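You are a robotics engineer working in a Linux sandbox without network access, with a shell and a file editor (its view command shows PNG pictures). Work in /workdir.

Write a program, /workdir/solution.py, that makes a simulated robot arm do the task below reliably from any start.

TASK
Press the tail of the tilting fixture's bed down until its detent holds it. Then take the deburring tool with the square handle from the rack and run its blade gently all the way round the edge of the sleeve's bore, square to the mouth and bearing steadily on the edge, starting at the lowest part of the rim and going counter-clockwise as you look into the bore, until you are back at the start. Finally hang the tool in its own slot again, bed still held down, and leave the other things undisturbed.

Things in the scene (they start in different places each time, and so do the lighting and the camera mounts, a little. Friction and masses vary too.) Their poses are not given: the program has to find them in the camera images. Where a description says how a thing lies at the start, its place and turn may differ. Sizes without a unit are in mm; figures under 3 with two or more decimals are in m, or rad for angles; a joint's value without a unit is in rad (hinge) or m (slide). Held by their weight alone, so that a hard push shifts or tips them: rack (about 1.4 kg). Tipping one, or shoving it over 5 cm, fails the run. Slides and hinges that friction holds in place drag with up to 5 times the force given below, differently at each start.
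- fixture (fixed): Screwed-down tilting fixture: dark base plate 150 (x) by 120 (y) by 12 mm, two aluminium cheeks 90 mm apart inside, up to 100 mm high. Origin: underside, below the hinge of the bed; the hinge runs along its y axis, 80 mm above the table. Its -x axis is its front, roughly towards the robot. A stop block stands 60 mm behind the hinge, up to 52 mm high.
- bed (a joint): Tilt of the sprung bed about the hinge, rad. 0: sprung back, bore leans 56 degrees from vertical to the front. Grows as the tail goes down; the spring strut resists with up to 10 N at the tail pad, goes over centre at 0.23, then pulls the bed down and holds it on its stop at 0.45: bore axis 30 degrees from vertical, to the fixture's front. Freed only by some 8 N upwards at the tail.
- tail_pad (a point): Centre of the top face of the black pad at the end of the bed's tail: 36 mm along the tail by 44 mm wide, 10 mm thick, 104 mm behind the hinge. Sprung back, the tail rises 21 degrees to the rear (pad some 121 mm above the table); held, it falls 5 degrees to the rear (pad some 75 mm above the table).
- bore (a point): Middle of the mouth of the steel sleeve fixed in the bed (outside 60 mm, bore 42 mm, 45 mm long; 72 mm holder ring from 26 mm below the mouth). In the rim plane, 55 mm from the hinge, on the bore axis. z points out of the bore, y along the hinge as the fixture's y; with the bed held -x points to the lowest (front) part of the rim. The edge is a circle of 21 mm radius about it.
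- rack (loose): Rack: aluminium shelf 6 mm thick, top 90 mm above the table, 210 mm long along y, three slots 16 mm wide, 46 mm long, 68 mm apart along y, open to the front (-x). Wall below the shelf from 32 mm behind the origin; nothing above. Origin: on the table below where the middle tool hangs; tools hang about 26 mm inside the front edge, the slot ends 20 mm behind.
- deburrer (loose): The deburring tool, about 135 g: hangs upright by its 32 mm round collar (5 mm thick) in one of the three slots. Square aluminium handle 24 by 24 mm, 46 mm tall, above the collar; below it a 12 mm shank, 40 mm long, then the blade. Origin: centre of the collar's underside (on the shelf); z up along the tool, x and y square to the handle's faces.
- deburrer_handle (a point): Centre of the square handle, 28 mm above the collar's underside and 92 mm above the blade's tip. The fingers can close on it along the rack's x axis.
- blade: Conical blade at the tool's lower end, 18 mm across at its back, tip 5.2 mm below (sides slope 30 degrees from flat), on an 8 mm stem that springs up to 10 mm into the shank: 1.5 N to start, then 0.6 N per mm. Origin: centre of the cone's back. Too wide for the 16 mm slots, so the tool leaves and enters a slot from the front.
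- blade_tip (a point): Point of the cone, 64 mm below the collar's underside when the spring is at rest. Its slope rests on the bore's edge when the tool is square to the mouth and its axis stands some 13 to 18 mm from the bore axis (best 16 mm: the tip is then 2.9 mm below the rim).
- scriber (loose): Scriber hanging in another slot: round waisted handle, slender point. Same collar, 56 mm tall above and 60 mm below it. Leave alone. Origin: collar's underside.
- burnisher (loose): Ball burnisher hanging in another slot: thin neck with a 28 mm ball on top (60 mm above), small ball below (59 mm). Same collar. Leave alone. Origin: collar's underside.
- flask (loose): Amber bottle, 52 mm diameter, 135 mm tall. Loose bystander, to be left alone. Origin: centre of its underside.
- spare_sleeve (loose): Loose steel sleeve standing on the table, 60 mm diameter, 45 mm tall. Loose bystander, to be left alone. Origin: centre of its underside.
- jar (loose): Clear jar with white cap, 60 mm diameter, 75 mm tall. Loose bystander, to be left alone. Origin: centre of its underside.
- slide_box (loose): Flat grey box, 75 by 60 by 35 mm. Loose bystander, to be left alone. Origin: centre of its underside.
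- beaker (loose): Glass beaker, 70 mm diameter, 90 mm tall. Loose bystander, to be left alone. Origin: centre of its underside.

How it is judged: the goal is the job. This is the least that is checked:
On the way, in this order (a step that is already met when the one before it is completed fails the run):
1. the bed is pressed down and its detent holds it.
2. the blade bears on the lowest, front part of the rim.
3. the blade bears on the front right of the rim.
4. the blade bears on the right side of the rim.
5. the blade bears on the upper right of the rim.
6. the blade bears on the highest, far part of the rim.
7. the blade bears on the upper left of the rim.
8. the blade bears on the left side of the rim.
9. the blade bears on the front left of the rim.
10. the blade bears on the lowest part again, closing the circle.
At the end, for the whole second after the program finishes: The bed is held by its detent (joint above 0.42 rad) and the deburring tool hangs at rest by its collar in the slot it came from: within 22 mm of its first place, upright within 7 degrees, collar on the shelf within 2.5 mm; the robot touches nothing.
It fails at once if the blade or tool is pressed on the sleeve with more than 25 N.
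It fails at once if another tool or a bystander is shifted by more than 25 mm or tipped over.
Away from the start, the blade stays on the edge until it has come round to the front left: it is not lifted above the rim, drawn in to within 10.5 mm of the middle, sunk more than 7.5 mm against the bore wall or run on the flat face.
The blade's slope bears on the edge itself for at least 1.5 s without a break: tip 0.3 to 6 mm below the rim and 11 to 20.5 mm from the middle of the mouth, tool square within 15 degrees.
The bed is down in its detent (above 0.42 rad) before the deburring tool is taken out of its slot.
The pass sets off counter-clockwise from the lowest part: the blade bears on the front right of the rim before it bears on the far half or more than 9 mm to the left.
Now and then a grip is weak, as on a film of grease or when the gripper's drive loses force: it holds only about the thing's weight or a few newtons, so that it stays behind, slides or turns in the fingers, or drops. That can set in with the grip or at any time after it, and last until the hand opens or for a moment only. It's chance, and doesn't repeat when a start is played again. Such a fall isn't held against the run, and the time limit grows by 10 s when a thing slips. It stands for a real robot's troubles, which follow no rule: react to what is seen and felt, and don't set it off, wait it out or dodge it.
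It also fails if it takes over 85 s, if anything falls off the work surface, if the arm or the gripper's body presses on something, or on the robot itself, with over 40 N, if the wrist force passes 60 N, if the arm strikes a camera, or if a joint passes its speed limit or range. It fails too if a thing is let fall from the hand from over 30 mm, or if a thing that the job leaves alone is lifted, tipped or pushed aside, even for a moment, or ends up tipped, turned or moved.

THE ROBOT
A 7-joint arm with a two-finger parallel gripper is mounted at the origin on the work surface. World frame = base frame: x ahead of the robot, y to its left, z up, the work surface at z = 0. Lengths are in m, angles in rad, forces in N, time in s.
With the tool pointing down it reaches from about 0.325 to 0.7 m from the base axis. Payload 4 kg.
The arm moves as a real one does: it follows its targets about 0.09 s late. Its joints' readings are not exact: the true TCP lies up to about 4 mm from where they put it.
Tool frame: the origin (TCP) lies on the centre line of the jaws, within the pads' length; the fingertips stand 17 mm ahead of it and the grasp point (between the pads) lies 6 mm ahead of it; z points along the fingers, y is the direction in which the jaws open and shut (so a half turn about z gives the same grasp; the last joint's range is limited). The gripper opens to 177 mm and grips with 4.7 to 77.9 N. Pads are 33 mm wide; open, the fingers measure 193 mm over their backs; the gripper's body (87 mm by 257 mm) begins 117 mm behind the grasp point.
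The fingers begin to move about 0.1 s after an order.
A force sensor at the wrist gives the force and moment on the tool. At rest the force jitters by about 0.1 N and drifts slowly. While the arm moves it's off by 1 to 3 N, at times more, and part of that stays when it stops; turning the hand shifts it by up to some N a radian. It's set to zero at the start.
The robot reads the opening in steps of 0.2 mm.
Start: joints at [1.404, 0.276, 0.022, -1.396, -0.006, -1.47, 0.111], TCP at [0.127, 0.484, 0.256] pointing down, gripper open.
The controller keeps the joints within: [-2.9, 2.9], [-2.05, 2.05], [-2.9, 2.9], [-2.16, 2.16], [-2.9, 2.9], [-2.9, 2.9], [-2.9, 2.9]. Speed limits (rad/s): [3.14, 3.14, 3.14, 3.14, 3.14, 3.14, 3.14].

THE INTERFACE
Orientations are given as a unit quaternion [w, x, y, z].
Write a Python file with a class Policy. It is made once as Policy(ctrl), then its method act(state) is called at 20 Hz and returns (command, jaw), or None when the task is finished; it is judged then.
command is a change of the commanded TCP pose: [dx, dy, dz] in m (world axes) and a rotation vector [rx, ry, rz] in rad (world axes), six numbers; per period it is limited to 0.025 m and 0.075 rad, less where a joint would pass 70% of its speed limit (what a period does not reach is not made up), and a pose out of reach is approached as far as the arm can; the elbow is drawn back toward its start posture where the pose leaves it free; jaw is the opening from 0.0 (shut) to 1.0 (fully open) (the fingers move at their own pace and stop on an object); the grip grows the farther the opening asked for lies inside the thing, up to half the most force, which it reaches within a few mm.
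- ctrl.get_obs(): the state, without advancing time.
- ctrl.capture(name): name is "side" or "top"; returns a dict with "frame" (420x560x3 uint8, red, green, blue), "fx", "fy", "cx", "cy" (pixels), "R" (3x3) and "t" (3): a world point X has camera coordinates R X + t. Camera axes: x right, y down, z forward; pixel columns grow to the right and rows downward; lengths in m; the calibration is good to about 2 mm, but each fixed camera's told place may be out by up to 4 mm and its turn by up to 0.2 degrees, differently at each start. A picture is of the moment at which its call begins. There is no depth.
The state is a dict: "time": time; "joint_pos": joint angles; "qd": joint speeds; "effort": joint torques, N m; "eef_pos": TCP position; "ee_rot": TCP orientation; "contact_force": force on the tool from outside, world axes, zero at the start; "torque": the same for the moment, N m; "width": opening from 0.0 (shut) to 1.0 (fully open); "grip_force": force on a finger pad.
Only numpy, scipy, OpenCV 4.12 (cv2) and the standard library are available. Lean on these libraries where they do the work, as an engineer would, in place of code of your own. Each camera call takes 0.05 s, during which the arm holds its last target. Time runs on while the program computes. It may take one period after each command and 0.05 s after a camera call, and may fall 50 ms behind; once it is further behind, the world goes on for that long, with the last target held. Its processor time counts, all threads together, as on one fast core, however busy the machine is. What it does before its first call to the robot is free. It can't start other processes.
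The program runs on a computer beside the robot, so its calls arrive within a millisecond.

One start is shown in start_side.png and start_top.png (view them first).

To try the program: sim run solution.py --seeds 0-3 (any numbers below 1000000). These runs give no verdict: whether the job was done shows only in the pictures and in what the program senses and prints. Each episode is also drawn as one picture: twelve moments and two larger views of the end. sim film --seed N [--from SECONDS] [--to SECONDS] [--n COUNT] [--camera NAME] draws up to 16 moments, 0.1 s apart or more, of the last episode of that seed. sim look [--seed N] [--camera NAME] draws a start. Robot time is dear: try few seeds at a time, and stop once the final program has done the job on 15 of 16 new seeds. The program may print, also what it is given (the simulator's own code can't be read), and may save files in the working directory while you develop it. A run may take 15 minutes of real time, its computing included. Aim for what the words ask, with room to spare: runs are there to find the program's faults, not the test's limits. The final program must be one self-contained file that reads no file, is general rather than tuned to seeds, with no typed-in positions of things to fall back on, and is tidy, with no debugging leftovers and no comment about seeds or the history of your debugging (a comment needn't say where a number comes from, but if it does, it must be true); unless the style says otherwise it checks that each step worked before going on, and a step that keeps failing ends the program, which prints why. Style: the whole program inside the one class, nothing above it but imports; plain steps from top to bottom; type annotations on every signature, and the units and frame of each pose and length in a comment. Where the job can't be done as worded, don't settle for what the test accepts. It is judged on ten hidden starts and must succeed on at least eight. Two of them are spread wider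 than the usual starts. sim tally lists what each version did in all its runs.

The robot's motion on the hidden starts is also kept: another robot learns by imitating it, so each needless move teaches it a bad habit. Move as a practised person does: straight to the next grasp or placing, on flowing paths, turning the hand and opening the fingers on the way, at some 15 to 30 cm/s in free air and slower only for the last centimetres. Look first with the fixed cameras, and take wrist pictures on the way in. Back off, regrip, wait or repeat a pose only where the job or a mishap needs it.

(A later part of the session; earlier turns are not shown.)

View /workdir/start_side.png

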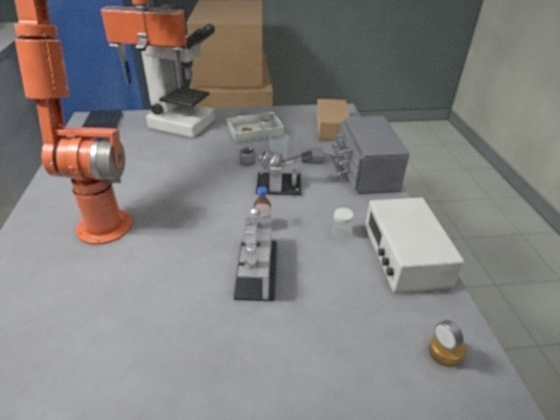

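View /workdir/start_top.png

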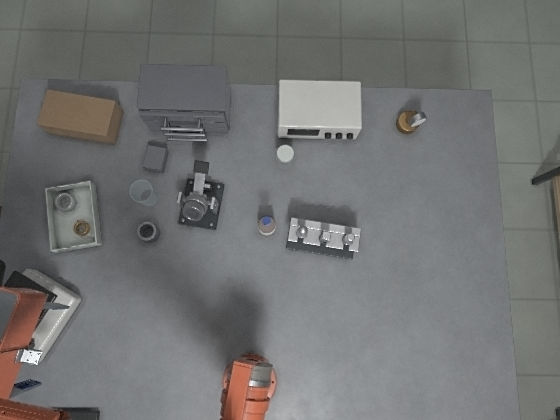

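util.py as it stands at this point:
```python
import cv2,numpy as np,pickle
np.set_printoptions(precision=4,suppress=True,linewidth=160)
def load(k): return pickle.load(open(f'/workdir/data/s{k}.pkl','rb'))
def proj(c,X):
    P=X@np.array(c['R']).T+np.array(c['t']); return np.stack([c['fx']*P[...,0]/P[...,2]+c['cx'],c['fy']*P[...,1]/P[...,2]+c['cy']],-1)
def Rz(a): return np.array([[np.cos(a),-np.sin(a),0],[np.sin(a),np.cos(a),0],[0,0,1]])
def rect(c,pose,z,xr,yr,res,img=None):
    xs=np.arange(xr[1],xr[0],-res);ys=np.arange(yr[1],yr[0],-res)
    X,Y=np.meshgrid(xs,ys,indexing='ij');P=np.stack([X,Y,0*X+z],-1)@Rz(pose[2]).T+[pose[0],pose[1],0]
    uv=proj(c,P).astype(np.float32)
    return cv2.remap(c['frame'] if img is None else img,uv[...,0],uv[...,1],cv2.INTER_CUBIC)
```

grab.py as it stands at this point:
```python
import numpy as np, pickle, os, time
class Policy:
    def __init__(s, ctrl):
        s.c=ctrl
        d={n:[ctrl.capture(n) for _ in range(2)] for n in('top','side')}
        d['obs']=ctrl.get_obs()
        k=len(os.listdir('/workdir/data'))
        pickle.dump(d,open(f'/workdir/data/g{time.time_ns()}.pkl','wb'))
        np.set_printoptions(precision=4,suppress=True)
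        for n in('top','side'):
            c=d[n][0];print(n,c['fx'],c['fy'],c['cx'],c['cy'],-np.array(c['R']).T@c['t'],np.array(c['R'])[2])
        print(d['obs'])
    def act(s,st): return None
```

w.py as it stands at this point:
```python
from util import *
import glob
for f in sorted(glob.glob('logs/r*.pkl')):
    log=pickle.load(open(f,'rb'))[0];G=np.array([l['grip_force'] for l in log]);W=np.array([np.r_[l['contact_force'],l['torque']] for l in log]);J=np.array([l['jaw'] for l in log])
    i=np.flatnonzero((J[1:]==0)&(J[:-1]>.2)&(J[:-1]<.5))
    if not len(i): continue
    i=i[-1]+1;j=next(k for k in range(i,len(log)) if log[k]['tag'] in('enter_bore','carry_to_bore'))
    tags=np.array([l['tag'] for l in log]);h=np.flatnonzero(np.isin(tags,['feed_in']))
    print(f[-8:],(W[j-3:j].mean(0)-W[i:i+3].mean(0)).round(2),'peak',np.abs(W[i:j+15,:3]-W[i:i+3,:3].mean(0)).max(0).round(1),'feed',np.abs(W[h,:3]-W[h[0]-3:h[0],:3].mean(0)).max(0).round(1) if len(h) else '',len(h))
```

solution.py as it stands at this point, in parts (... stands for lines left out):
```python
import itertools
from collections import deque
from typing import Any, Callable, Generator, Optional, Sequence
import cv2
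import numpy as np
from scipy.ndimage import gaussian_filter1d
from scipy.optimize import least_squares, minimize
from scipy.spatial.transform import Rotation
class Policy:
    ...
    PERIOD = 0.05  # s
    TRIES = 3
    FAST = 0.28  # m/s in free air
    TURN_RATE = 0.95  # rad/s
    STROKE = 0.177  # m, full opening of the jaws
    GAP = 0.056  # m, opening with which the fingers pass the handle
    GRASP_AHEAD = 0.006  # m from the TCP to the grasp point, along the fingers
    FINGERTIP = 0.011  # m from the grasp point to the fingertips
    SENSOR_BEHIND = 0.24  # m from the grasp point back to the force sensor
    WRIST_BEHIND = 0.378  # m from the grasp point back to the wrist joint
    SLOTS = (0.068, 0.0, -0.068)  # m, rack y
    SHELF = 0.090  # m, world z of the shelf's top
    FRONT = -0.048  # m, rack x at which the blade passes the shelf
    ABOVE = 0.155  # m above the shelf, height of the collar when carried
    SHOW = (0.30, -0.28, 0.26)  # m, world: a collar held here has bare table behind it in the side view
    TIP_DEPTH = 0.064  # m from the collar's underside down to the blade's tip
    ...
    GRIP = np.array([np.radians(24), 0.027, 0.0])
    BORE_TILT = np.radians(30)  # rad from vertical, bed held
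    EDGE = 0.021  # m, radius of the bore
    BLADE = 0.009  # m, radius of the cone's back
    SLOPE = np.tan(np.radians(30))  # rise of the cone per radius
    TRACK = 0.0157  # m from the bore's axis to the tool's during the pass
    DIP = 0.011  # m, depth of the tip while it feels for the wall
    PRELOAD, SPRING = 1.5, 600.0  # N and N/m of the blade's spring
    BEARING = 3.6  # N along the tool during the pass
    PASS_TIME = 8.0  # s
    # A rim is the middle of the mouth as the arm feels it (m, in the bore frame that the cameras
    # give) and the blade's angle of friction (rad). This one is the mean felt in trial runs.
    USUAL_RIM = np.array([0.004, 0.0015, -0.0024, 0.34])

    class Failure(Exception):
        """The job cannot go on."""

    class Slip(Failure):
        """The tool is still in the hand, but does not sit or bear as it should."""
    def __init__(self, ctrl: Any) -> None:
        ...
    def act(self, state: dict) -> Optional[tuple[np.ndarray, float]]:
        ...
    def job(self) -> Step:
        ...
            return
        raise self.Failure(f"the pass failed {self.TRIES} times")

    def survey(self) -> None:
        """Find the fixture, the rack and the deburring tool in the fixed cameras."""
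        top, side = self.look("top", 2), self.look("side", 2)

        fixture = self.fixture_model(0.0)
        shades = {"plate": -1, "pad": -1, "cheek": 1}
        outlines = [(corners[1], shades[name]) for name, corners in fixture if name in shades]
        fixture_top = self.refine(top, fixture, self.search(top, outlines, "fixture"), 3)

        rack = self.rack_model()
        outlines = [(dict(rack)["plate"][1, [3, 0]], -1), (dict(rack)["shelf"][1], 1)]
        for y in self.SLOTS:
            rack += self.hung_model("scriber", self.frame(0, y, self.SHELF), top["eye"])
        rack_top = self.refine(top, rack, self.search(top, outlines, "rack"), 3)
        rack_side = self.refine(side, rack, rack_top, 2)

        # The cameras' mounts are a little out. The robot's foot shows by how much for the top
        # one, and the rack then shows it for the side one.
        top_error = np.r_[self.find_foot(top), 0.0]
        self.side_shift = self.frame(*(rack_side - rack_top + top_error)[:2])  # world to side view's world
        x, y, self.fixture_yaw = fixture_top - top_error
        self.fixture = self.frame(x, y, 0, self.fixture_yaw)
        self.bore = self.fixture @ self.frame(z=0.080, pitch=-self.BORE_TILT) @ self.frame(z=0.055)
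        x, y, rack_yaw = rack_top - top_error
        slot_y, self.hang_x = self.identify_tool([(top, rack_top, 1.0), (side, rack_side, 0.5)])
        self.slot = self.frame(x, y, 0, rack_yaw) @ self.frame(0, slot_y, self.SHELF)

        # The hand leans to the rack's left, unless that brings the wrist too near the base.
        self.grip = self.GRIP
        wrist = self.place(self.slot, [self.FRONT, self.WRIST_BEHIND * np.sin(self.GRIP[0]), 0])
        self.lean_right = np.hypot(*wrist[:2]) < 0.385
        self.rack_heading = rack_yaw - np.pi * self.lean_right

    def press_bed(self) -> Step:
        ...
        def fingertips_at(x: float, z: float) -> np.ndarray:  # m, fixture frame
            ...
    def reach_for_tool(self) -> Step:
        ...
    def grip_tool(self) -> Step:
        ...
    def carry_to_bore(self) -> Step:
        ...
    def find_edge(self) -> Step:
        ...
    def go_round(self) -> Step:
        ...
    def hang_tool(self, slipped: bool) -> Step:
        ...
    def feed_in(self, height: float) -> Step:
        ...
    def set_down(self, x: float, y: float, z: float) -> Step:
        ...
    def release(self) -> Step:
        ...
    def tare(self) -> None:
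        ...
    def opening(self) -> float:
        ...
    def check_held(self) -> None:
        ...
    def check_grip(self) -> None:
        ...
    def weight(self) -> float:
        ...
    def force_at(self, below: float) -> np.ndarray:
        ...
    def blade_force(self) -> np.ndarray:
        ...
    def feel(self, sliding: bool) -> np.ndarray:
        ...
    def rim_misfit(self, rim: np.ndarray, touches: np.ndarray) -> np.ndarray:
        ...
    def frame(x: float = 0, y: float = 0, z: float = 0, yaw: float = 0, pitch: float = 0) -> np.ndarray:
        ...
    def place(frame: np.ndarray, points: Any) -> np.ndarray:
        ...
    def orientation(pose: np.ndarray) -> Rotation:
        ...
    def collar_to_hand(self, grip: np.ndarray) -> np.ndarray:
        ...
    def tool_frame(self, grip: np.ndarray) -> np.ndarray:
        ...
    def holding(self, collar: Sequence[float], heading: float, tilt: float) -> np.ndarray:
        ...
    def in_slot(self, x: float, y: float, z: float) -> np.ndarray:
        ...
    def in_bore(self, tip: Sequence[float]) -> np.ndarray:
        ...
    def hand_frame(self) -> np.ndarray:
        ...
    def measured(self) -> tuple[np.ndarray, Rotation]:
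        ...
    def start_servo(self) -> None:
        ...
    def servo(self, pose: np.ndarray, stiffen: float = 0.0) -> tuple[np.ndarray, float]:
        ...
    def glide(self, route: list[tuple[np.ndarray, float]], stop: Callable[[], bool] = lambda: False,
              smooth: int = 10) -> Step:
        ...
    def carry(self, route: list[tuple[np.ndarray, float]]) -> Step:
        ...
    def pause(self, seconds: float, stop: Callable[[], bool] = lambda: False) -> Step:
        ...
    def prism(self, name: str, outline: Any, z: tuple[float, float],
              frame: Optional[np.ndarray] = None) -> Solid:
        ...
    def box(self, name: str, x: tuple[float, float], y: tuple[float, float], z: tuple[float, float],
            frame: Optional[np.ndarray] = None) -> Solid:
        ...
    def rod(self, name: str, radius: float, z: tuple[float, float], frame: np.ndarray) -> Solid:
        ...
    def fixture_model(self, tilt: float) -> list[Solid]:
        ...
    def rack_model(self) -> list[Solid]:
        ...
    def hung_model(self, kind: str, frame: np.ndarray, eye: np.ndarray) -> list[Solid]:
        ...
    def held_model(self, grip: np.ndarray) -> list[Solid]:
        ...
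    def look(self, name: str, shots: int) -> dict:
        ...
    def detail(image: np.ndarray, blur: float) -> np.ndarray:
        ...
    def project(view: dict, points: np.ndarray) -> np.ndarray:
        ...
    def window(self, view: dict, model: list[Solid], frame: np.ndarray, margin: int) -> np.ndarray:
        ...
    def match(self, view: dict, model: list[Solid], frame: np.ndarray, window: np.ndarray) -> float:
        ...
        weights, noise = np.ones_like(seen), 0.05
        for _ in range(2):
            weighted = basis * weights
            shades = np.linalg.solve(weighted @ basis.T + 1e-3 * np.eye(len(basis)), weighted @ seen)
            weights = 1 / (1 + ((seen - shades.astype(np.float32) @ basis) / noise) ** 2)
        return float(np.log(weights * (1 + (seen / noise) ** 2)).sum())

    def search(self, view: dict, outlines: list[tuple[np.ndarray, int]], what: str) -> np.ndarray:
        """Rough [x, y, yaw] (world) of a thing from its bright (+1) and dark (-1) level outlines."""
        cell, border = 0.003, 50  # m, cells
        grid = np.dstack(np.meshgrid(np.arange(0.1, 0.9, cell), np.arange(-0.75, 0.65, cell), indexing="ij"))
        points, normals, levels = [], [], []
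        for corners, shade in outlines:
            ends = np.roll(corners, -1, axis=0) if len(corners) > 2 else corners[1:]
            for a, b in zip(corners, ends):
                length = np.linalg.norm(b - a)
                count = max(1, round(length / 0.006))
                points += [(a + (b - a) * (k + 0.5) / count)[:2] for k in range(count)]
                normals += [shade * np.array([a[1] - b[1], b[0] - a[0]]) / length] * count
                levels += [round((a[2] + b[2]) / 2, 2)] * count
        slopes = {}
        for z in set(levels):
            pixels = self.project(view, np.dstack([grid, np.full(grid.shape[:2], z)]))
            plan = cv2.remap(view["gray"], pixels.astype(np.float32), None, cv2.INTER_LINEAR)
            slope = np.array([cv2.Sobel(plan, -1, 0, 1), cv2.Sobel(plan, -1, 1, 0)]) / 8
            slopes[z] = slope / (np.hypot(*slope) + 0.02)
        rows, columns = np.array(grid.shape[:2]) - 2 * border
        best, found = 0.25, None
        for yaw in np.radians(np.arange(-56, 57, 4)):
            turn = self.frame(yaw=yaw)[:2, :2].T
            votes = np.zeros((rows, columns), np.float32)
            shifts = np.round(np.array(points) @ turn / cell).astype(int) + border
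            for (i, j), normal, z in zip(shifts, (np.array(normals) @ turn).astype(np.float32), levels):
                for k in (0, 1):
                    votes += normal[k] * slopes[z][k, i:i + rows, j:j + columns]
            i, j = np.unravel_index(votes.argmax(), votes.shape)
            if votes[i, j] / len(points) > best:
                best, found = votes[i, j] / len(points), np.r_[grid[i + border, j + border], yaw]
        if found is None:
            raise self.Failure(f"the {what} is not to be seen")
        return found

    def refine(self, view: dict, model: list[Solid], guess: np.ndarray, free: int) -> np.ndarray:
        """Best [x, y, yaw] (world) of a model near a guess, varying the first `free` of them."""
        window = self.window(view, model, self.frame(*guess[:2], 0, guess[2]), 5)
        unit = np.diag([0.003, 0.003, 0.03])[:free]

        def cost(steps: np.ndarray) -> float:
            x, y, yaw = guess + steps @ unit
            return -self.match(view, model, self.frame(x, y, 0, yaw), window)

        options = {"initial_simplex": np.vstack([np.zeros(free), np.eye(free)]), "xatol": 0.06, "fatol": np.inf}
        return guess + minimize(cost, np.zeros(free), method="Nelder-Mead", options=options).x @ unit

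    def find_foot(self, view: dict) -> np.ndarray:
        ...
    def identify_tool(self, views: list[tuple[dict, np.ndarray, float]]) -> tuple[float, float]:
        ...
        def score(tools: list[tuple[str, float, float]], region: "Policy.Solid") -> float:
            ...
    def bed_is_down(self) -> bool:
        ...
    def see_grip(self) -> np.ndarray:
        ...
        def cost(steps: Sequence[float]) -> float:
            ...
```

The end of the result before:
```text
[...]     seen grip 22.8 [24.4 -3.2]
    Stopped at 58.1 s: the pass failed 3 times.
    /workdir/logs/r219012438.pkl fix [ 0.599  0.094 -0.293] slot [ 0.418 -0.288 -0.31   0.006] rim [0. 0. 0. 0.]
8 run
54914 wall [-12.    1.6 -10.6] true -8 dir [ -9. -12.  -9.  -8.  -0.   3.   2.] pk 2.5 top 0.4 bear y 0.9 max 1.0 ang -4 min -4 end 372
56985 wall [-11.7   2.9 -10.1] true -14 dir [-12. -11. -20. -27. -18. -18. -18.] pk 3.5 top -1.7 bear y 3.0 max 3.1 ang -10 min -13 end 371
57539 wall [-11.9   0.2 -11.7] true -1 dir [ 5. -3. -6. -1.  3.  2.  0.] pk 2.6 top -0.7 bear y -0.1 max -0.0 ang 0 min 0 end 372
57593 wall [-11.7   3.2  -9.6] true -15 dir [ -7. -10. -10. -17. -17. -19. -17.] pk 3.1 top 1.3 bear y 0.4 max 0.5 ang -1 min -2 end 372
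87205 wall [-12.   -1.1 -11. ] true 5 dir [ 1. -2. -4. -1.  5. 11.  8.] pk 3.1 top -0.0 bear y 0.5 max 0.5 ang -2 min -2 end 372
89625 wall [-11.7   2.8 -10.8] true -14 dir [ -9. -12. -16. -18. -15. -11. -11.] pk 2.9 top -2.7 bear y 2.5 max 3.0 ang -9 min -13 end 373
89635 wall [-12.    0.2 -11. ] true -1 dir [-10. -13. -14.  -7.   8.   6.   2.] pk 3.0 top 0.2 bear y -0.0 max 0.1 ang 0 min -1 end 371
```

```bash
cd /workdir; python3 plot.py logs/r219012438.pkl /tmp/a.png 0 18; python3 - <<'E'
from util import *
from solution import Policy
log,pics,info=pickle.load(open('logs/r219012438.pkl','rb'))
p=Policy(None);p.bore=info['bore'];p.grip=p.GRIP
for l in log:
    if 13.3<l['time']<14.6: p.state=l;print('%.2f'%l['time'],(p.place(np.linalg.inv(p.bore)@p.tool_frame(p.grip),[0,0,-.064])*1000).round(1),(l['contact_force']@p.bore[:3,:3]).round(1),(l['torque']@p.bore[:3,:3]).round(2))
class C:
    def __init__(s,p): s.p=list(p)
    def capture(s,n): return s.p.pop(0)[2]
p=Policy(C(pics));top=p.look('top',2);print(p.find_foot(top),info['side_shift'][:3,3])
im=cv2.resize(pics[0][2]['frame'][...,::-1],None,fx=3,fy=3,interpolation=cv2.INTER_CUBIC)
for n,P in p.fixture_model(0):
    uv=((p.project(top,p.place(info['fixture'],P[1])+np.r_[p.find_foot(top),0])+.5)*3).astype(np.int32);cv2.polylines(im,[uv],True,(0,255,0))
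cv2.imwrite('/tmp/b.png',im)
E
```

View /tmp/b.png

```text
13.31 [ 3.2  2.7 24.2] [-1.6 -0.7 -1.6] [-0.01  0.13 -0.01]
13.36 [ 3.4  2.4 20.7] [-1.2 -0.9 -1.7] [-0.02  0.12 -0.  ]
13.41 [ 3.8  1.9 18.5] [-1.5 -1.1 -1.3] [-0.01  0.13 -0.  ]
13.46 [ 4.3  1.2 17.1] [-0.9 -1.2 -0.9] [-0.02  0.14  0.02]
13.51 [ 4.8  0.4 16.4] [-0.6 -2.1 -1.2] [-0.13  0.07  0.04]
13.56 [ 4.8  0.8 16.3] [-1.5 -1.3 -0.6] [-0.04  0.16  0.01]
13.61 [ 4.6  1.5 16. ] [-1.6 -1.2 -0.6] [-0.02  0.17 -0.01]
13.66 [ 4.6  2.  15.3] [-1.3 -1.4 -0.5] [-0.04  0.15  0.01]
13.71 [ 4.3  2.5 14. ] [-1.6 -1.3 -0.4] [-0.03  0.15  0.  ]
13.76 [ 4.   3.1 12.3] [-1.4 -1.2 -0.3] [-0.03  0.16  0.  ]
13.81 [ 3.6  3.6 10.3] [-1.  -0.6 -0.6] [-0.01  0.16 -0.  ]
13.86 [3.3 4.1 8.2] [-1.5 -0.3 -0.5] [ 0.06  0.21 -0.03]
13.91 [3.3 3.8 5.9] [-1.2 -1.2 -0.4] [-0.01  0.16 -0.01]
13.96 [3.5 3.3 3.6] [-1.1 -1.2 -0.5] [-0.03  0.15  0.01]
14.01 [3.7 3.  1.3] [-1.1 -1.3 -0.3] [-0.04  0.15 -0.  ]
14.06 [ 3.8  2.7 -1. ] [-1.5 -1.2 -0.5] [-0.02  0.15  0.01]
14.11 [ 3.9  2.5 -3.2] [-1.1 -1.4 -0.5] [-0.04  0.15  0.01]
14.16 [ 3.9  2.3 -5.4] [-1.3 -1.2 -0.5] [-0.04  0.14  0.  ]
14.21 [ 4.   2.2 -7.6] [-1.3 -1.  -0.8] [-0.03  0.14  0.  ]
14.26 [ 4.1  2.5 -9.5] [-0.6 -0.6  1.3] [ 0.15  0.31 -0.08]
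14.31 [  4.2   3.2 -11.1] [-0.9 -0.2  2.3] [ 0.28  0.33 -0.12]
14.36 [  4.2   3.3 -12.3] [-0.6 -0.1  2.6] [ 0.3   0.32 -0.11]
14.41 [  4.2   3.3 -12.7] [-0.6  0.1  3. ] [ 0.37  0.36 -0.13]
14.46 [  4.3   3.3 -12.8] [-0.8  0.4  3.2] [ 0.43  0.39 -0.16]
14.51 [  4.2   3.2 -12.8] [-0.8  0.5  3.1] [ 0.48  0.36 -0.18]
14.56 [  4.3   3.2 -12.9] [-0.8  0.6  3.1] [ 0.47  0.44 -0.16]
[-0.0037 -0.0016] [ 0.0033 -0.0043  0.    ]
```

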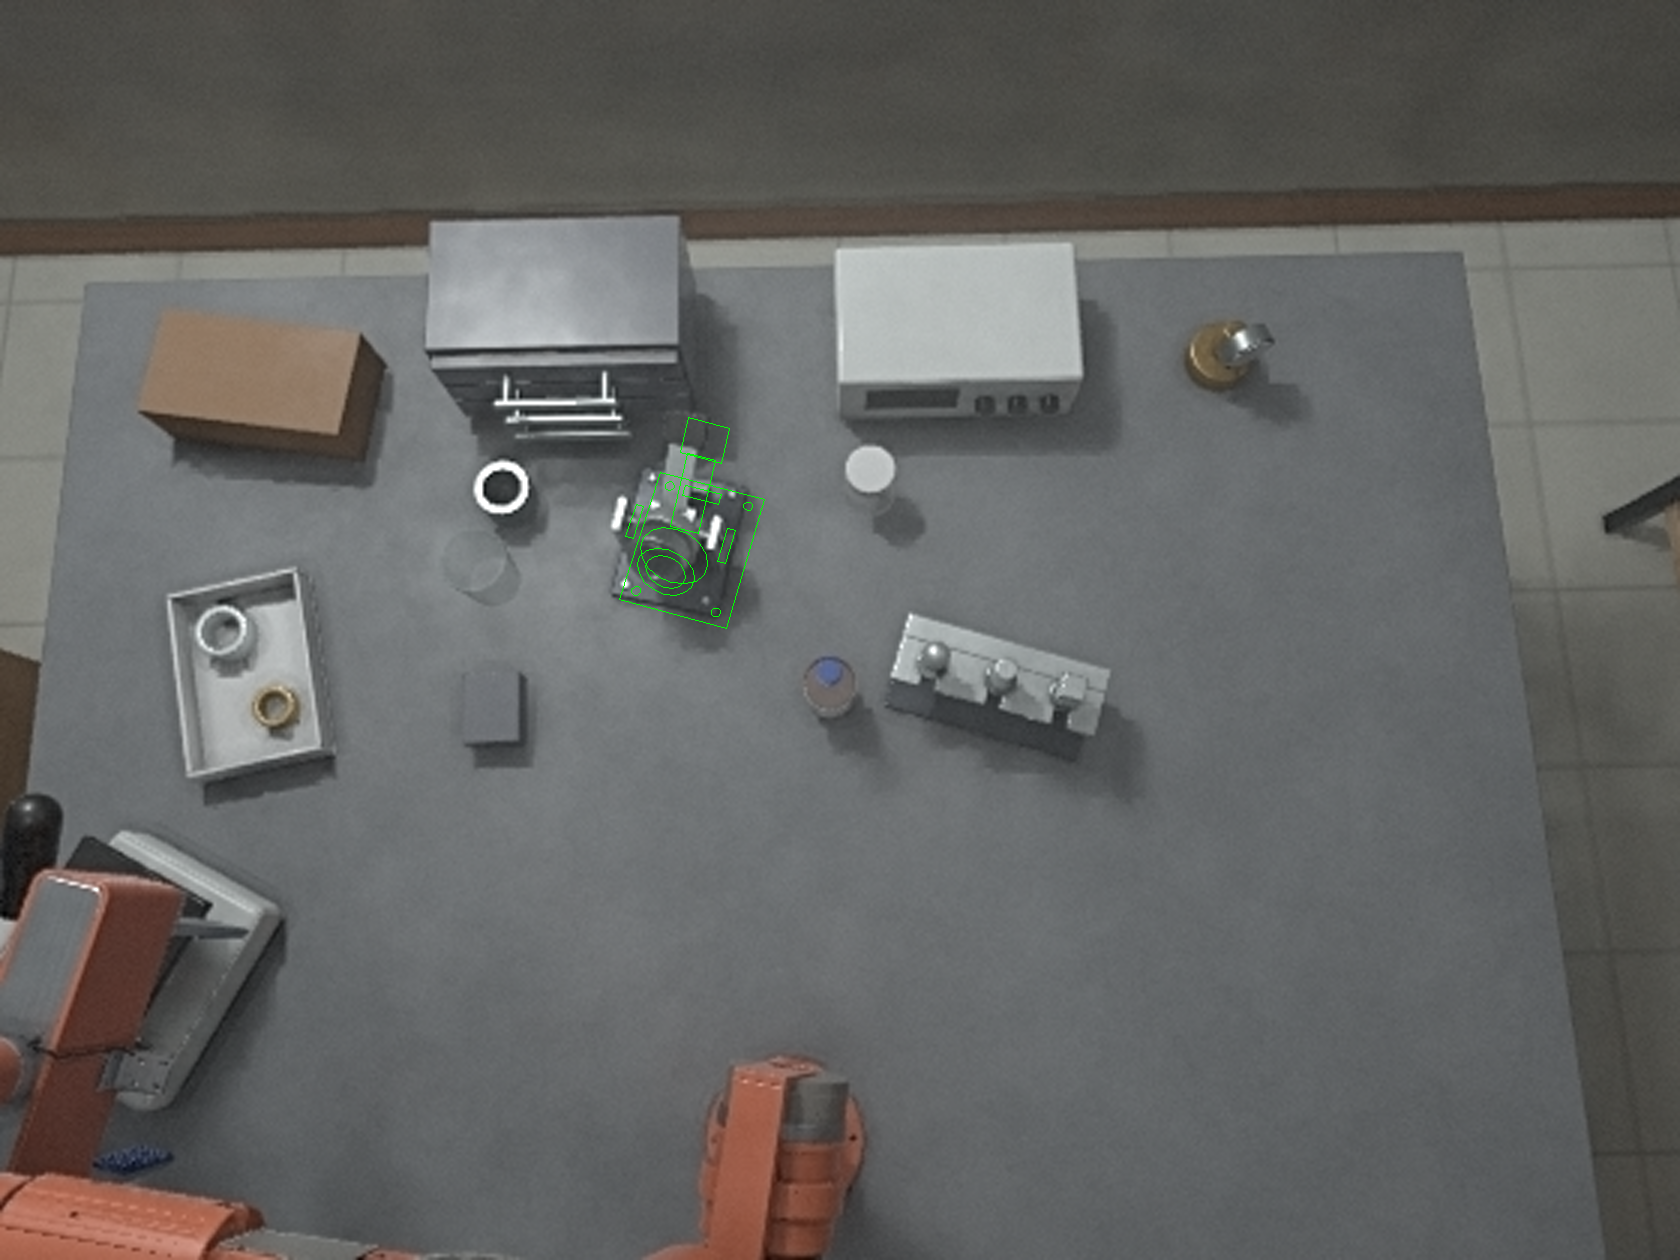

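```bash
cd /workdir; sed -i "/np.set_print/,/print(d\['obs'\])/d" grab.py; sim run grab.py --seeds 5000-5059 | grep -c ran; python3 - <<'E'
s=open('/workdir/solution.py').read()
a=s.index("        fixture = self.fixture_model(0.0)\n        shades");b=s.index("        self.fixture = self.frame(x, y, 0, self.fixture_yaw)")
s=s[:a]+'''        rack = self.rack_model()
        outlines = [(dict(rack)["plate"][1, [3, 0]], -1), (dict(rack)["shelf"][1], 1)]
        for y in self.SLOTS:
            rack += self.hung_model("scriber", self.frame(0, y, self.SHELF), top["eye"])
        rack_top = self.locate([(top, np.zeros(3), 1.0)], rack, outlines, "rack")
        nearby = [rack_top + [dx, dy, 0] for dx in (-0.006, 0, 0.006) for dy in (-0.008, 0, 0.008)]
        rack_side = self.refine(side, rack, max(nearby, key=lambda spot: self.match_at(side, rack, spot)), 2)

        fixture = self.fixture_model(0.0)
        shades = {"plate": -1, "pad": -1, "cheek": 1, "tail": 1}
        outlines = [(corners[1], shades[name]) for name, corners in fixture if name in shades]
        views = [(top, np.zeros(3), 1.0), (side, rack_side - rack_top, 0.5)]
        fixture_top = self.locate(views, fixture, outlines, "fixture")

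        # The cameras' mounts are a little out. The robot's foot shows by how much for the top
        # one, and the rack then shows it for the side one.
        top_error = np.r_[self.find_foot(top), 0.0]
        self.side_shift = self.frame(*(rack_side - rack_top + top_error)[:2])  # world to side view's world
        x, y, self.fixture_yaw = fixture_top - top_error
'''+s[b:]
s=s.replace('''    def search(self, view: dict, outlines: list[tuple[np.ndarray, int]], what: str) -> np.ndarray:
        """Rough [x, y, yaw] (world) of a thing from its bright (+1) and dark (-1) level outlines."""''','''    def match_at(self, view: dict, model: list[Solid], spot: np.ndarray) -> float:
        """The match of a model that stands on the table at [x, y, yaw] (world)."""
        frame = self.frame(*spot[:2], 0, spot[2])
        return self.match(view, model, frame, self.window(view, model, frame, 5))

    def locate(self, views: list[tuple[dict, np.ndarray, float]], model: list[Solid],
               outlines: list[tuple[np.ndarray, int]], what: str) -> np.ndarray:
        """[x, y, yaw] (world) of a thing in the first of the (view, offset of its world, weight)."""
        def score(spot: np.ndarray) -> float:
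            return sum(weight * self.match_at(view, model, spot + offset) for view, offset, weight in views)

        top = views[0][0]
        spots = sorted(self.search(top, outlines), key=score, reverse=True)
        others = [spot for spot in spots if np.hypot(*(spot - spots[0])[:2]) > 0.007]
        best = max((self.refine(top, model, spot, 3) for spot in spots[:1] + others[:1]), key=score)
        if self.match_at(top, model, best) < 500:
            raise self.Failure(f"the {what} is not to be seen")
        return best

    def search(self, view: dict, outlines: list[tuple[np.ndarray, int]]) -> list[np.ndarray]:
        """Likely [x, y, yaw] (world) of a thing, from its bright (+1) and dark (-1) level outlines."""''')
s=s.replace("        best, found = 0.25, None\n","        peaks = []\n")
a=s.index("            i, j = np.unravel_index(votes.argmax()");b=s.index("    def refine(")
s=s[:a]+'''            for _ in range(5):
                i, j = np.unravel_index(votes.argmax(), votes.shape)
                peaks.append((votes[i, j], *grid[i + border, j + border], yaw))
                votes[max(i - 1, 0):i + 2, max(j - 1, 0):j + 2] = -np.inf
        return [np.array(peak[1:]) for peak in sorted(peaks, reverse=True)[:30]]

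'''+s[b:]
s=s.replace("np.arange(-56, 57, 4)","np.arange(-54, 55, 3)")
open('/workdir/solution.py','w').write(s)
E
cat > vt.py <<'E'
from util import *
from solution import Policy
import glob,time,itertools
from multiprocessing import Pool
cv2.setNumThreads(1)
class C:
    def __init__(s,p): s.p=list(p)
    def capture(s,n): return s.p.pop(0)
S={}
for f in sorted(glob.glob('data/*.pkl'))+sorted(glob.glob('logs/r*.pkl')):
    d=pickle.load(open(f,'rb'));P=d['top']+d['side'] if isinstance(d,dict) else [x[2] for x in d[1][:4]]
    S.setdefault(tuple(np.round(P[0]['t'],5)),(f,P))
def ev(a):
    f,P=a;p=Policy(C(P));R=[];o=p.locate;p.locate=lambda *a:(R.append((o(*a),a)),R[-1][0])[1]
    sc=[];m=p.match
    def mm(v,M,fr,w): r=m(v,M,fr,w);sc.append((r,M));return r
    p.match=mm;t=time.time();p.survey();t=time.time()-t
    L=sc[-12:];T=[(L[2*i][0]+.5*L[2*i+1][0],[n for n,_ in L[2*i][1] if 'collar' in n].index('deburrer collar')) for i in range(6)];T.sort(reverse=True);mg=T[0][0]-next(x for x,k in T if k!=T[0][1])
    out=[]
    for spot,(views,M,_,_) in R:
        top=views[0][0];s0=p.match_at(top,M,spot)
        g=max((spot+[i*.003,j*.003,k*.04] for i in range(-5,6) for j in range(-5,6) for k in(-1,0,1) if max(abs(i),abs(j))>1),key=lambda s:p.match_at(top,M,s));out+=[s0,p.match_at(top,M,g)/s0]
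    top=R[0][1][0][0][0];r=R[0][0];im=rect(P[0],r,.141,(-.03,.025),(-.1,.1),.0008).copy();cv2.circle(im,(int((.1-.068*(1-T[0][1]))/.0008),64),4,(255,0,0),-1)
    return f,out,mg,p.find_foot(top)*1000,p.side_shift[:2,3]*1000,t,im
with Pool(4) as pl: O=pl.map(ev,list(S.values()))
A=np.array([[*o[1],o[2],*o[3],*o[4],o[5]] for o in O]);print(len(A),'rack score,ratio fix score,ratio margin foot shift t');print(A.min(0),np.median(A,0),A.max(0),sep='\n')
for k,sg in((0,1),(1,-1),(2,1),(3,-1),(4,1)): print(k,[(O[i][0][-10:],round(A[i,k],2)) for i in np.argsort(sg*A[:,k])[:5]])
print('no foot',(A[:,5]==0).sum())
I=[O[i][6] for i in np.argsort(A[:,4])];I+=[I[0]*0]*(-len(I)%7);cv2.imwrite('/tmp/a.png',np.vstack([np.hstack(I[i:i+7]) for i in range(0,len(I),7)])[...,::-1])
E
OMP_NUM_THREADS=1 python3 vt.py
```

View /tmp/a.png

```text
60
109 rack score,ratio fix score,ratio margin foot shift t
[ 951.0914    0.3651 1056.8586    0.3759   43.8561   -7.1556   -8.0694   -4.7846   -9.1553    1.4482]
[2084.4331    0.5266 1891.7949    0.4701  116.4661    0.9764   -1.2438    1.5176   -1.9691    1.6824]
[3145.0747    0.6211 2433.8188    0.5773  324.6959    8.0551    6.7599    7.7167    6.4889    1.9918]
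0 [('ta/s21.pkl', np.float64(951.09)), ('479409.pkl', np.float64(1083.79)), ('ta/s20.pkl', np.float64(1112.64)), ('502186.pkl', np.float64(1131.94)), ('200556.pkl', np.float64(1303.43))]
1 [('226136.pkl', np.float64(0.62)), ('266571.pkl', np.float64(0.62)), ('479409.pkl', np.float64(0.62)), ('ata/s3.pkl', np.float64(0.6)), ('103069.pkl', np.float64(0.6))]
2 [('012438.pkl', np.float64(1056.86)), ('200556.pkl', np.float64(1057.15)), ('ta/s21.pkl', np.float64(1212.81)), ('479409.pkl', np.float64(1237.33)), ('618726.pkl', np.float64(1237.85))]
3 [('200556.pkl', np.float64(0.58)), ('034173.pkl', np.float64(0.58)), ('474445.pkl', np.float64(0.56)), ('729673.pkl', np.float64(0.55)), ('751656.pkl', np.float64(0.55))]
4 [('575497.pkl', np.float64(43.86)), ('ta/s20.pkl', np.float64(45.86)), ('065044.pkl', np.float64(45.96)), ('578616.pkl', np.float64(46.9)), ('103069.pkl', np.float64(50.54))]
no foot 0
```

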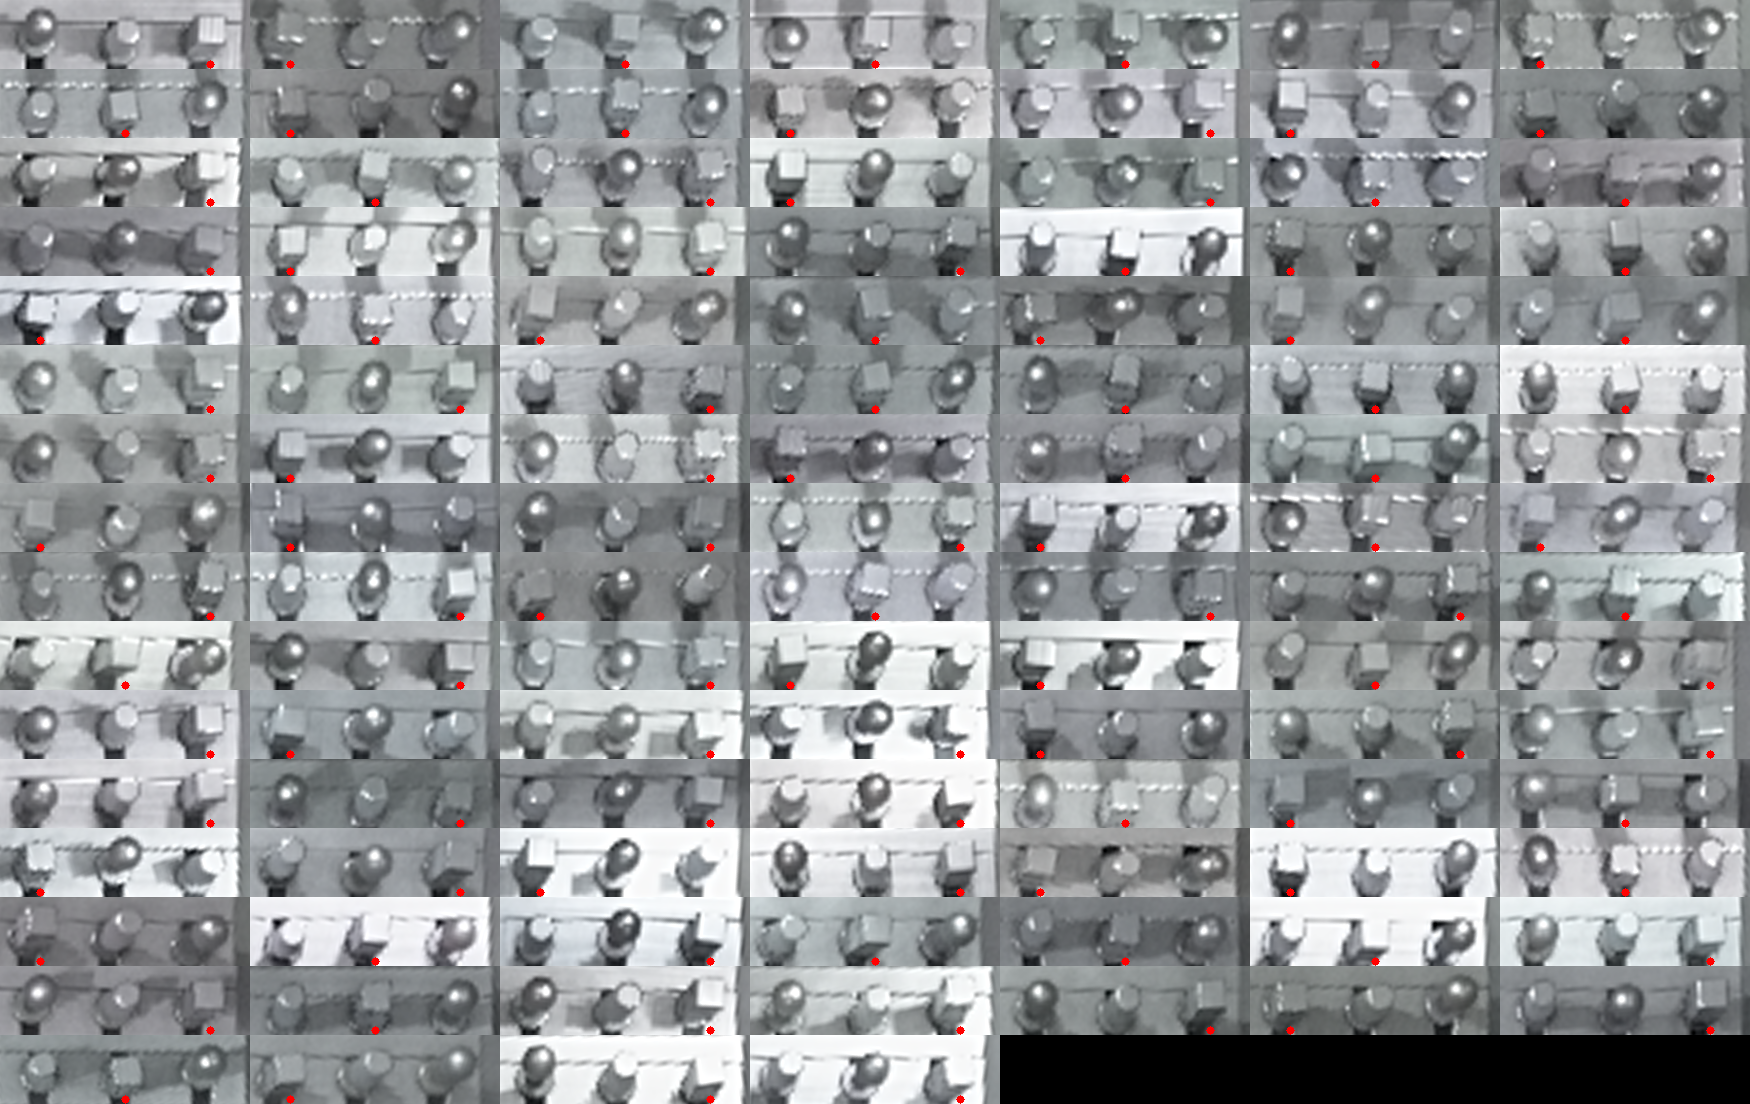

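```bash
cd /workdir; sed -i 's/\[0.004, 0.0015, -0.0024, 0.34\]/[0.0045, 0.0015, -0.0024, 0.34]/; s/This one is the mean felt in trial runs/This one is about the mean that the arm feels/' solution.py; python3 mkdev.py; sim run dev.py --seeds 122,200-210 | grep -v -e printed -e drawn | sed 's/(forces smoothed.*limit)//' | paste -sd' ' | sed 's/seed /\nseed /g; s/  */ /g; s/\/workdir\///g'
```

```text

seed 122: ran (35.3 s, 2.1 s of it while the program computed) peaks : {'wrist_N': 8.97, 'joint_speed': 0.49} weight 1.50 Done. logs/r219259952.pkl fix [ 0.611 0.108 -0.239] slot [ 0.417 -0.288 -0.313 0.006] rim [ 0.1 2.1 -1.5 390.9] grip [38.9 23.9] [38.9 23.9] pass r 15.4..17.3 Fa 3.0..4.3 ratio 0.49..0.90 jointmargin 0.27 
seed 200: ran (34.1 s, 1.75 s of it while the program computed) peaks : {'wrist_N': 8.6, 'joint_speed': 0.57} weight 2.39 Done. logs/r219256614.pkl fix [ 0.474 0.105 -0.257] slot [ 0.502 -0.328 -0.14 -0.002] rim [ 5.7 2.6 -2.5 361.7] grip [38.8 23.9] [38.9 23.9] pass r 14.8..17.7 Fa 3.1..4.2 ratio 0.47..0.91 jointmargin 0.33 
seed 201: ran (33.85 s, 1.7 s of it while the program computed) peaks : {'wrist_N': 8.54, 'joint_speed': 0.44} weight 1.87 Done. logs/r219254701.pkl fix [ 0.559 -0.028 0.067] slot [ 0.535 -0.366 -0.052 -0.002] rim [ 8.6 0.2 -3.3 341.4] grip [38.9 23.7] [38.9 23.9] pass r 14.8..17.6 Fa 3.2..4.2 ratio 0.34..0.78 jointmargin 0.50 
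seed 202: ran (34.23 s, 2.12 s of it while the program computed) peaks : {'wrist_N': 9.04, 'joint_speed': 0.49} weight 1.26 Done. logs/r219255479.pkl fix [0.522 0.107 0.154] slot [ 0.56 -0.309 0.114 -0.002] rim [ 7.8 0.2 -2.8 288.2] grip [38.9 23.7] [38.9 23.9] pass r 15.2..17.5 Fa 3.3..4.2 ratio 0.46..0.74 jointmargin 0.43 
seed 203: ran (34.64 s, 1.74 s of it while the program computed) peaks : {'wrist_N': 8.7, 'joint_speed': 0.55} weight 1.51 Done. logs/r219291906.pkl fix [ 0.496 0.158 -0.216] slot [ 0.412 -0.268 -0.105 0.004] rim [ 1.2 0.5 -1.2 395.7] grip [38.3 25. ] [39. 25.] pass r 15.3..18.3 Fa 3.1..4.3 ratio 0.44..0.88 jointmargin 0.17 
seed 204: ran (35.86 s, 1.96 s of it while the program computed) peaks : {'wrist_N': 9.05, 'joint_speed': 0.49} weight 1.88 Done. logs/r219292374.pkl fix [ 0.484 0.225 -0.226] slot [ 0.485 -0.397 -0.198 0.006] rim [ 8. 1.4 -3.2 308.8] grip [38.7 24.1] [39. 24.1] pass r 14.9..18.1 Fa 2.8..4.4 ratio 0.43..0.81 jointmargin 0.48 
seed 205: ran (34.52 s, 2.02 s of it while the program computed) peaks : {'wrist_N': 9.19, 'joint_speed': 0.55} weight 1.20 Done. logs/r219289936.pkl fix [ 0.515 0.051 -0.253] slot [ 0.484 -0.405 -0.294 0.002] rim [ 6.7 2.1 -2.2 408.3] grip [38.8 23.9] [38.8 23.9] pass r 14.8..17.1 Fa 3.0..4.5 ratio 0.45..0.86 jointmargin 0.40 
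seed 206: ran (35.13 s, 1.93 s of it while the program computed) peaks : {'wrist_N': 9.47, 'joint_speed': 0.44} weight 1.93 Done. logs/r219298708.pkl fix [ 0.618 0.074 -0.14 ] slot [ 0.548 -0.322 0.13 0.004] rim [ 8.3 2. -2.8 322.5] grip [38.8 24.3] [38.9 24.3] pass r 15.1..17.6 Fa 3.2..4.3 ratio 0.43..0.75 jointmargin 0.47 
seed 207: ran (32.9 s, 1.65 s of it while the program computed) peaks : {'wrist_N': 8.24, 'joint_speed': 0.46} weight 1.31 Done. logs/r219321008.pkl fix [0.473 0.033 0.059] slot [ 0.597 -0.168 -0.187 -0.002] rim [ 6.4 -0.4 -3.3 304.8] grip [38.9 23.9] [38.9 23.9] pass r 14.7..17.3 Fa 3.0..4.2 ratio 0.48..0.81 jointmargin 0.29 
seed 208: ran (34.13 s, 2.08 s of it while the program computed) peaks : {'wrist_N': 9.14, 'joint_speed': 0.5} weight 1.41 Done. logs/r219324094.pkl fix [0.479 0.204 0.03 ] slot [ 0.551 -0.128 0.166 0.004] rim [ 4.1 1.9 -1.7 381.4] grip [38.9 23.9] [38.9 23.9] pass r 14.8..17.1 Fa 3.0..4.3 ratio 0.48..0.86 jointmargin 0.38 
seed 209: ran (35.02 s, 1.87 s of it while the program computed) peaks : {'wrist_N': 8.35, 'joint_speed': 0.47} weight 1.68 Done. logs/r219326157.pkl fix [ 0.525 0.029 -0.397] slot [ 0.494 -0.268 0.033 -0.002] rim [ 2.2 2.8 -1.9 382.6] grip [38.9 23.9] [38.9 23.9] pass r 15.3..18.2 Fa 3.2..4.4 ratio 0.49..0.85 jointmargin 0.31 
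seed 210: ran (35.49 s, 1.79 s of it while the program computed) peaks : {'wrist_N': 7.74, 'joint_speed': 0.24} weight 1.83 Done. logs/r219331362.pkl fix [0.556 0.079 0.095] slot [ 0.346 -0.277 -3.241 0.002] rim [ 1.8 -0.2 -3.4 295.3] grip [38.7 23.9] [38.8 23.9] pass r 14.6..17.6 Fa 3.1..4.2 ratio 0.45..0.82 jointmargin 0.46 12 run
```

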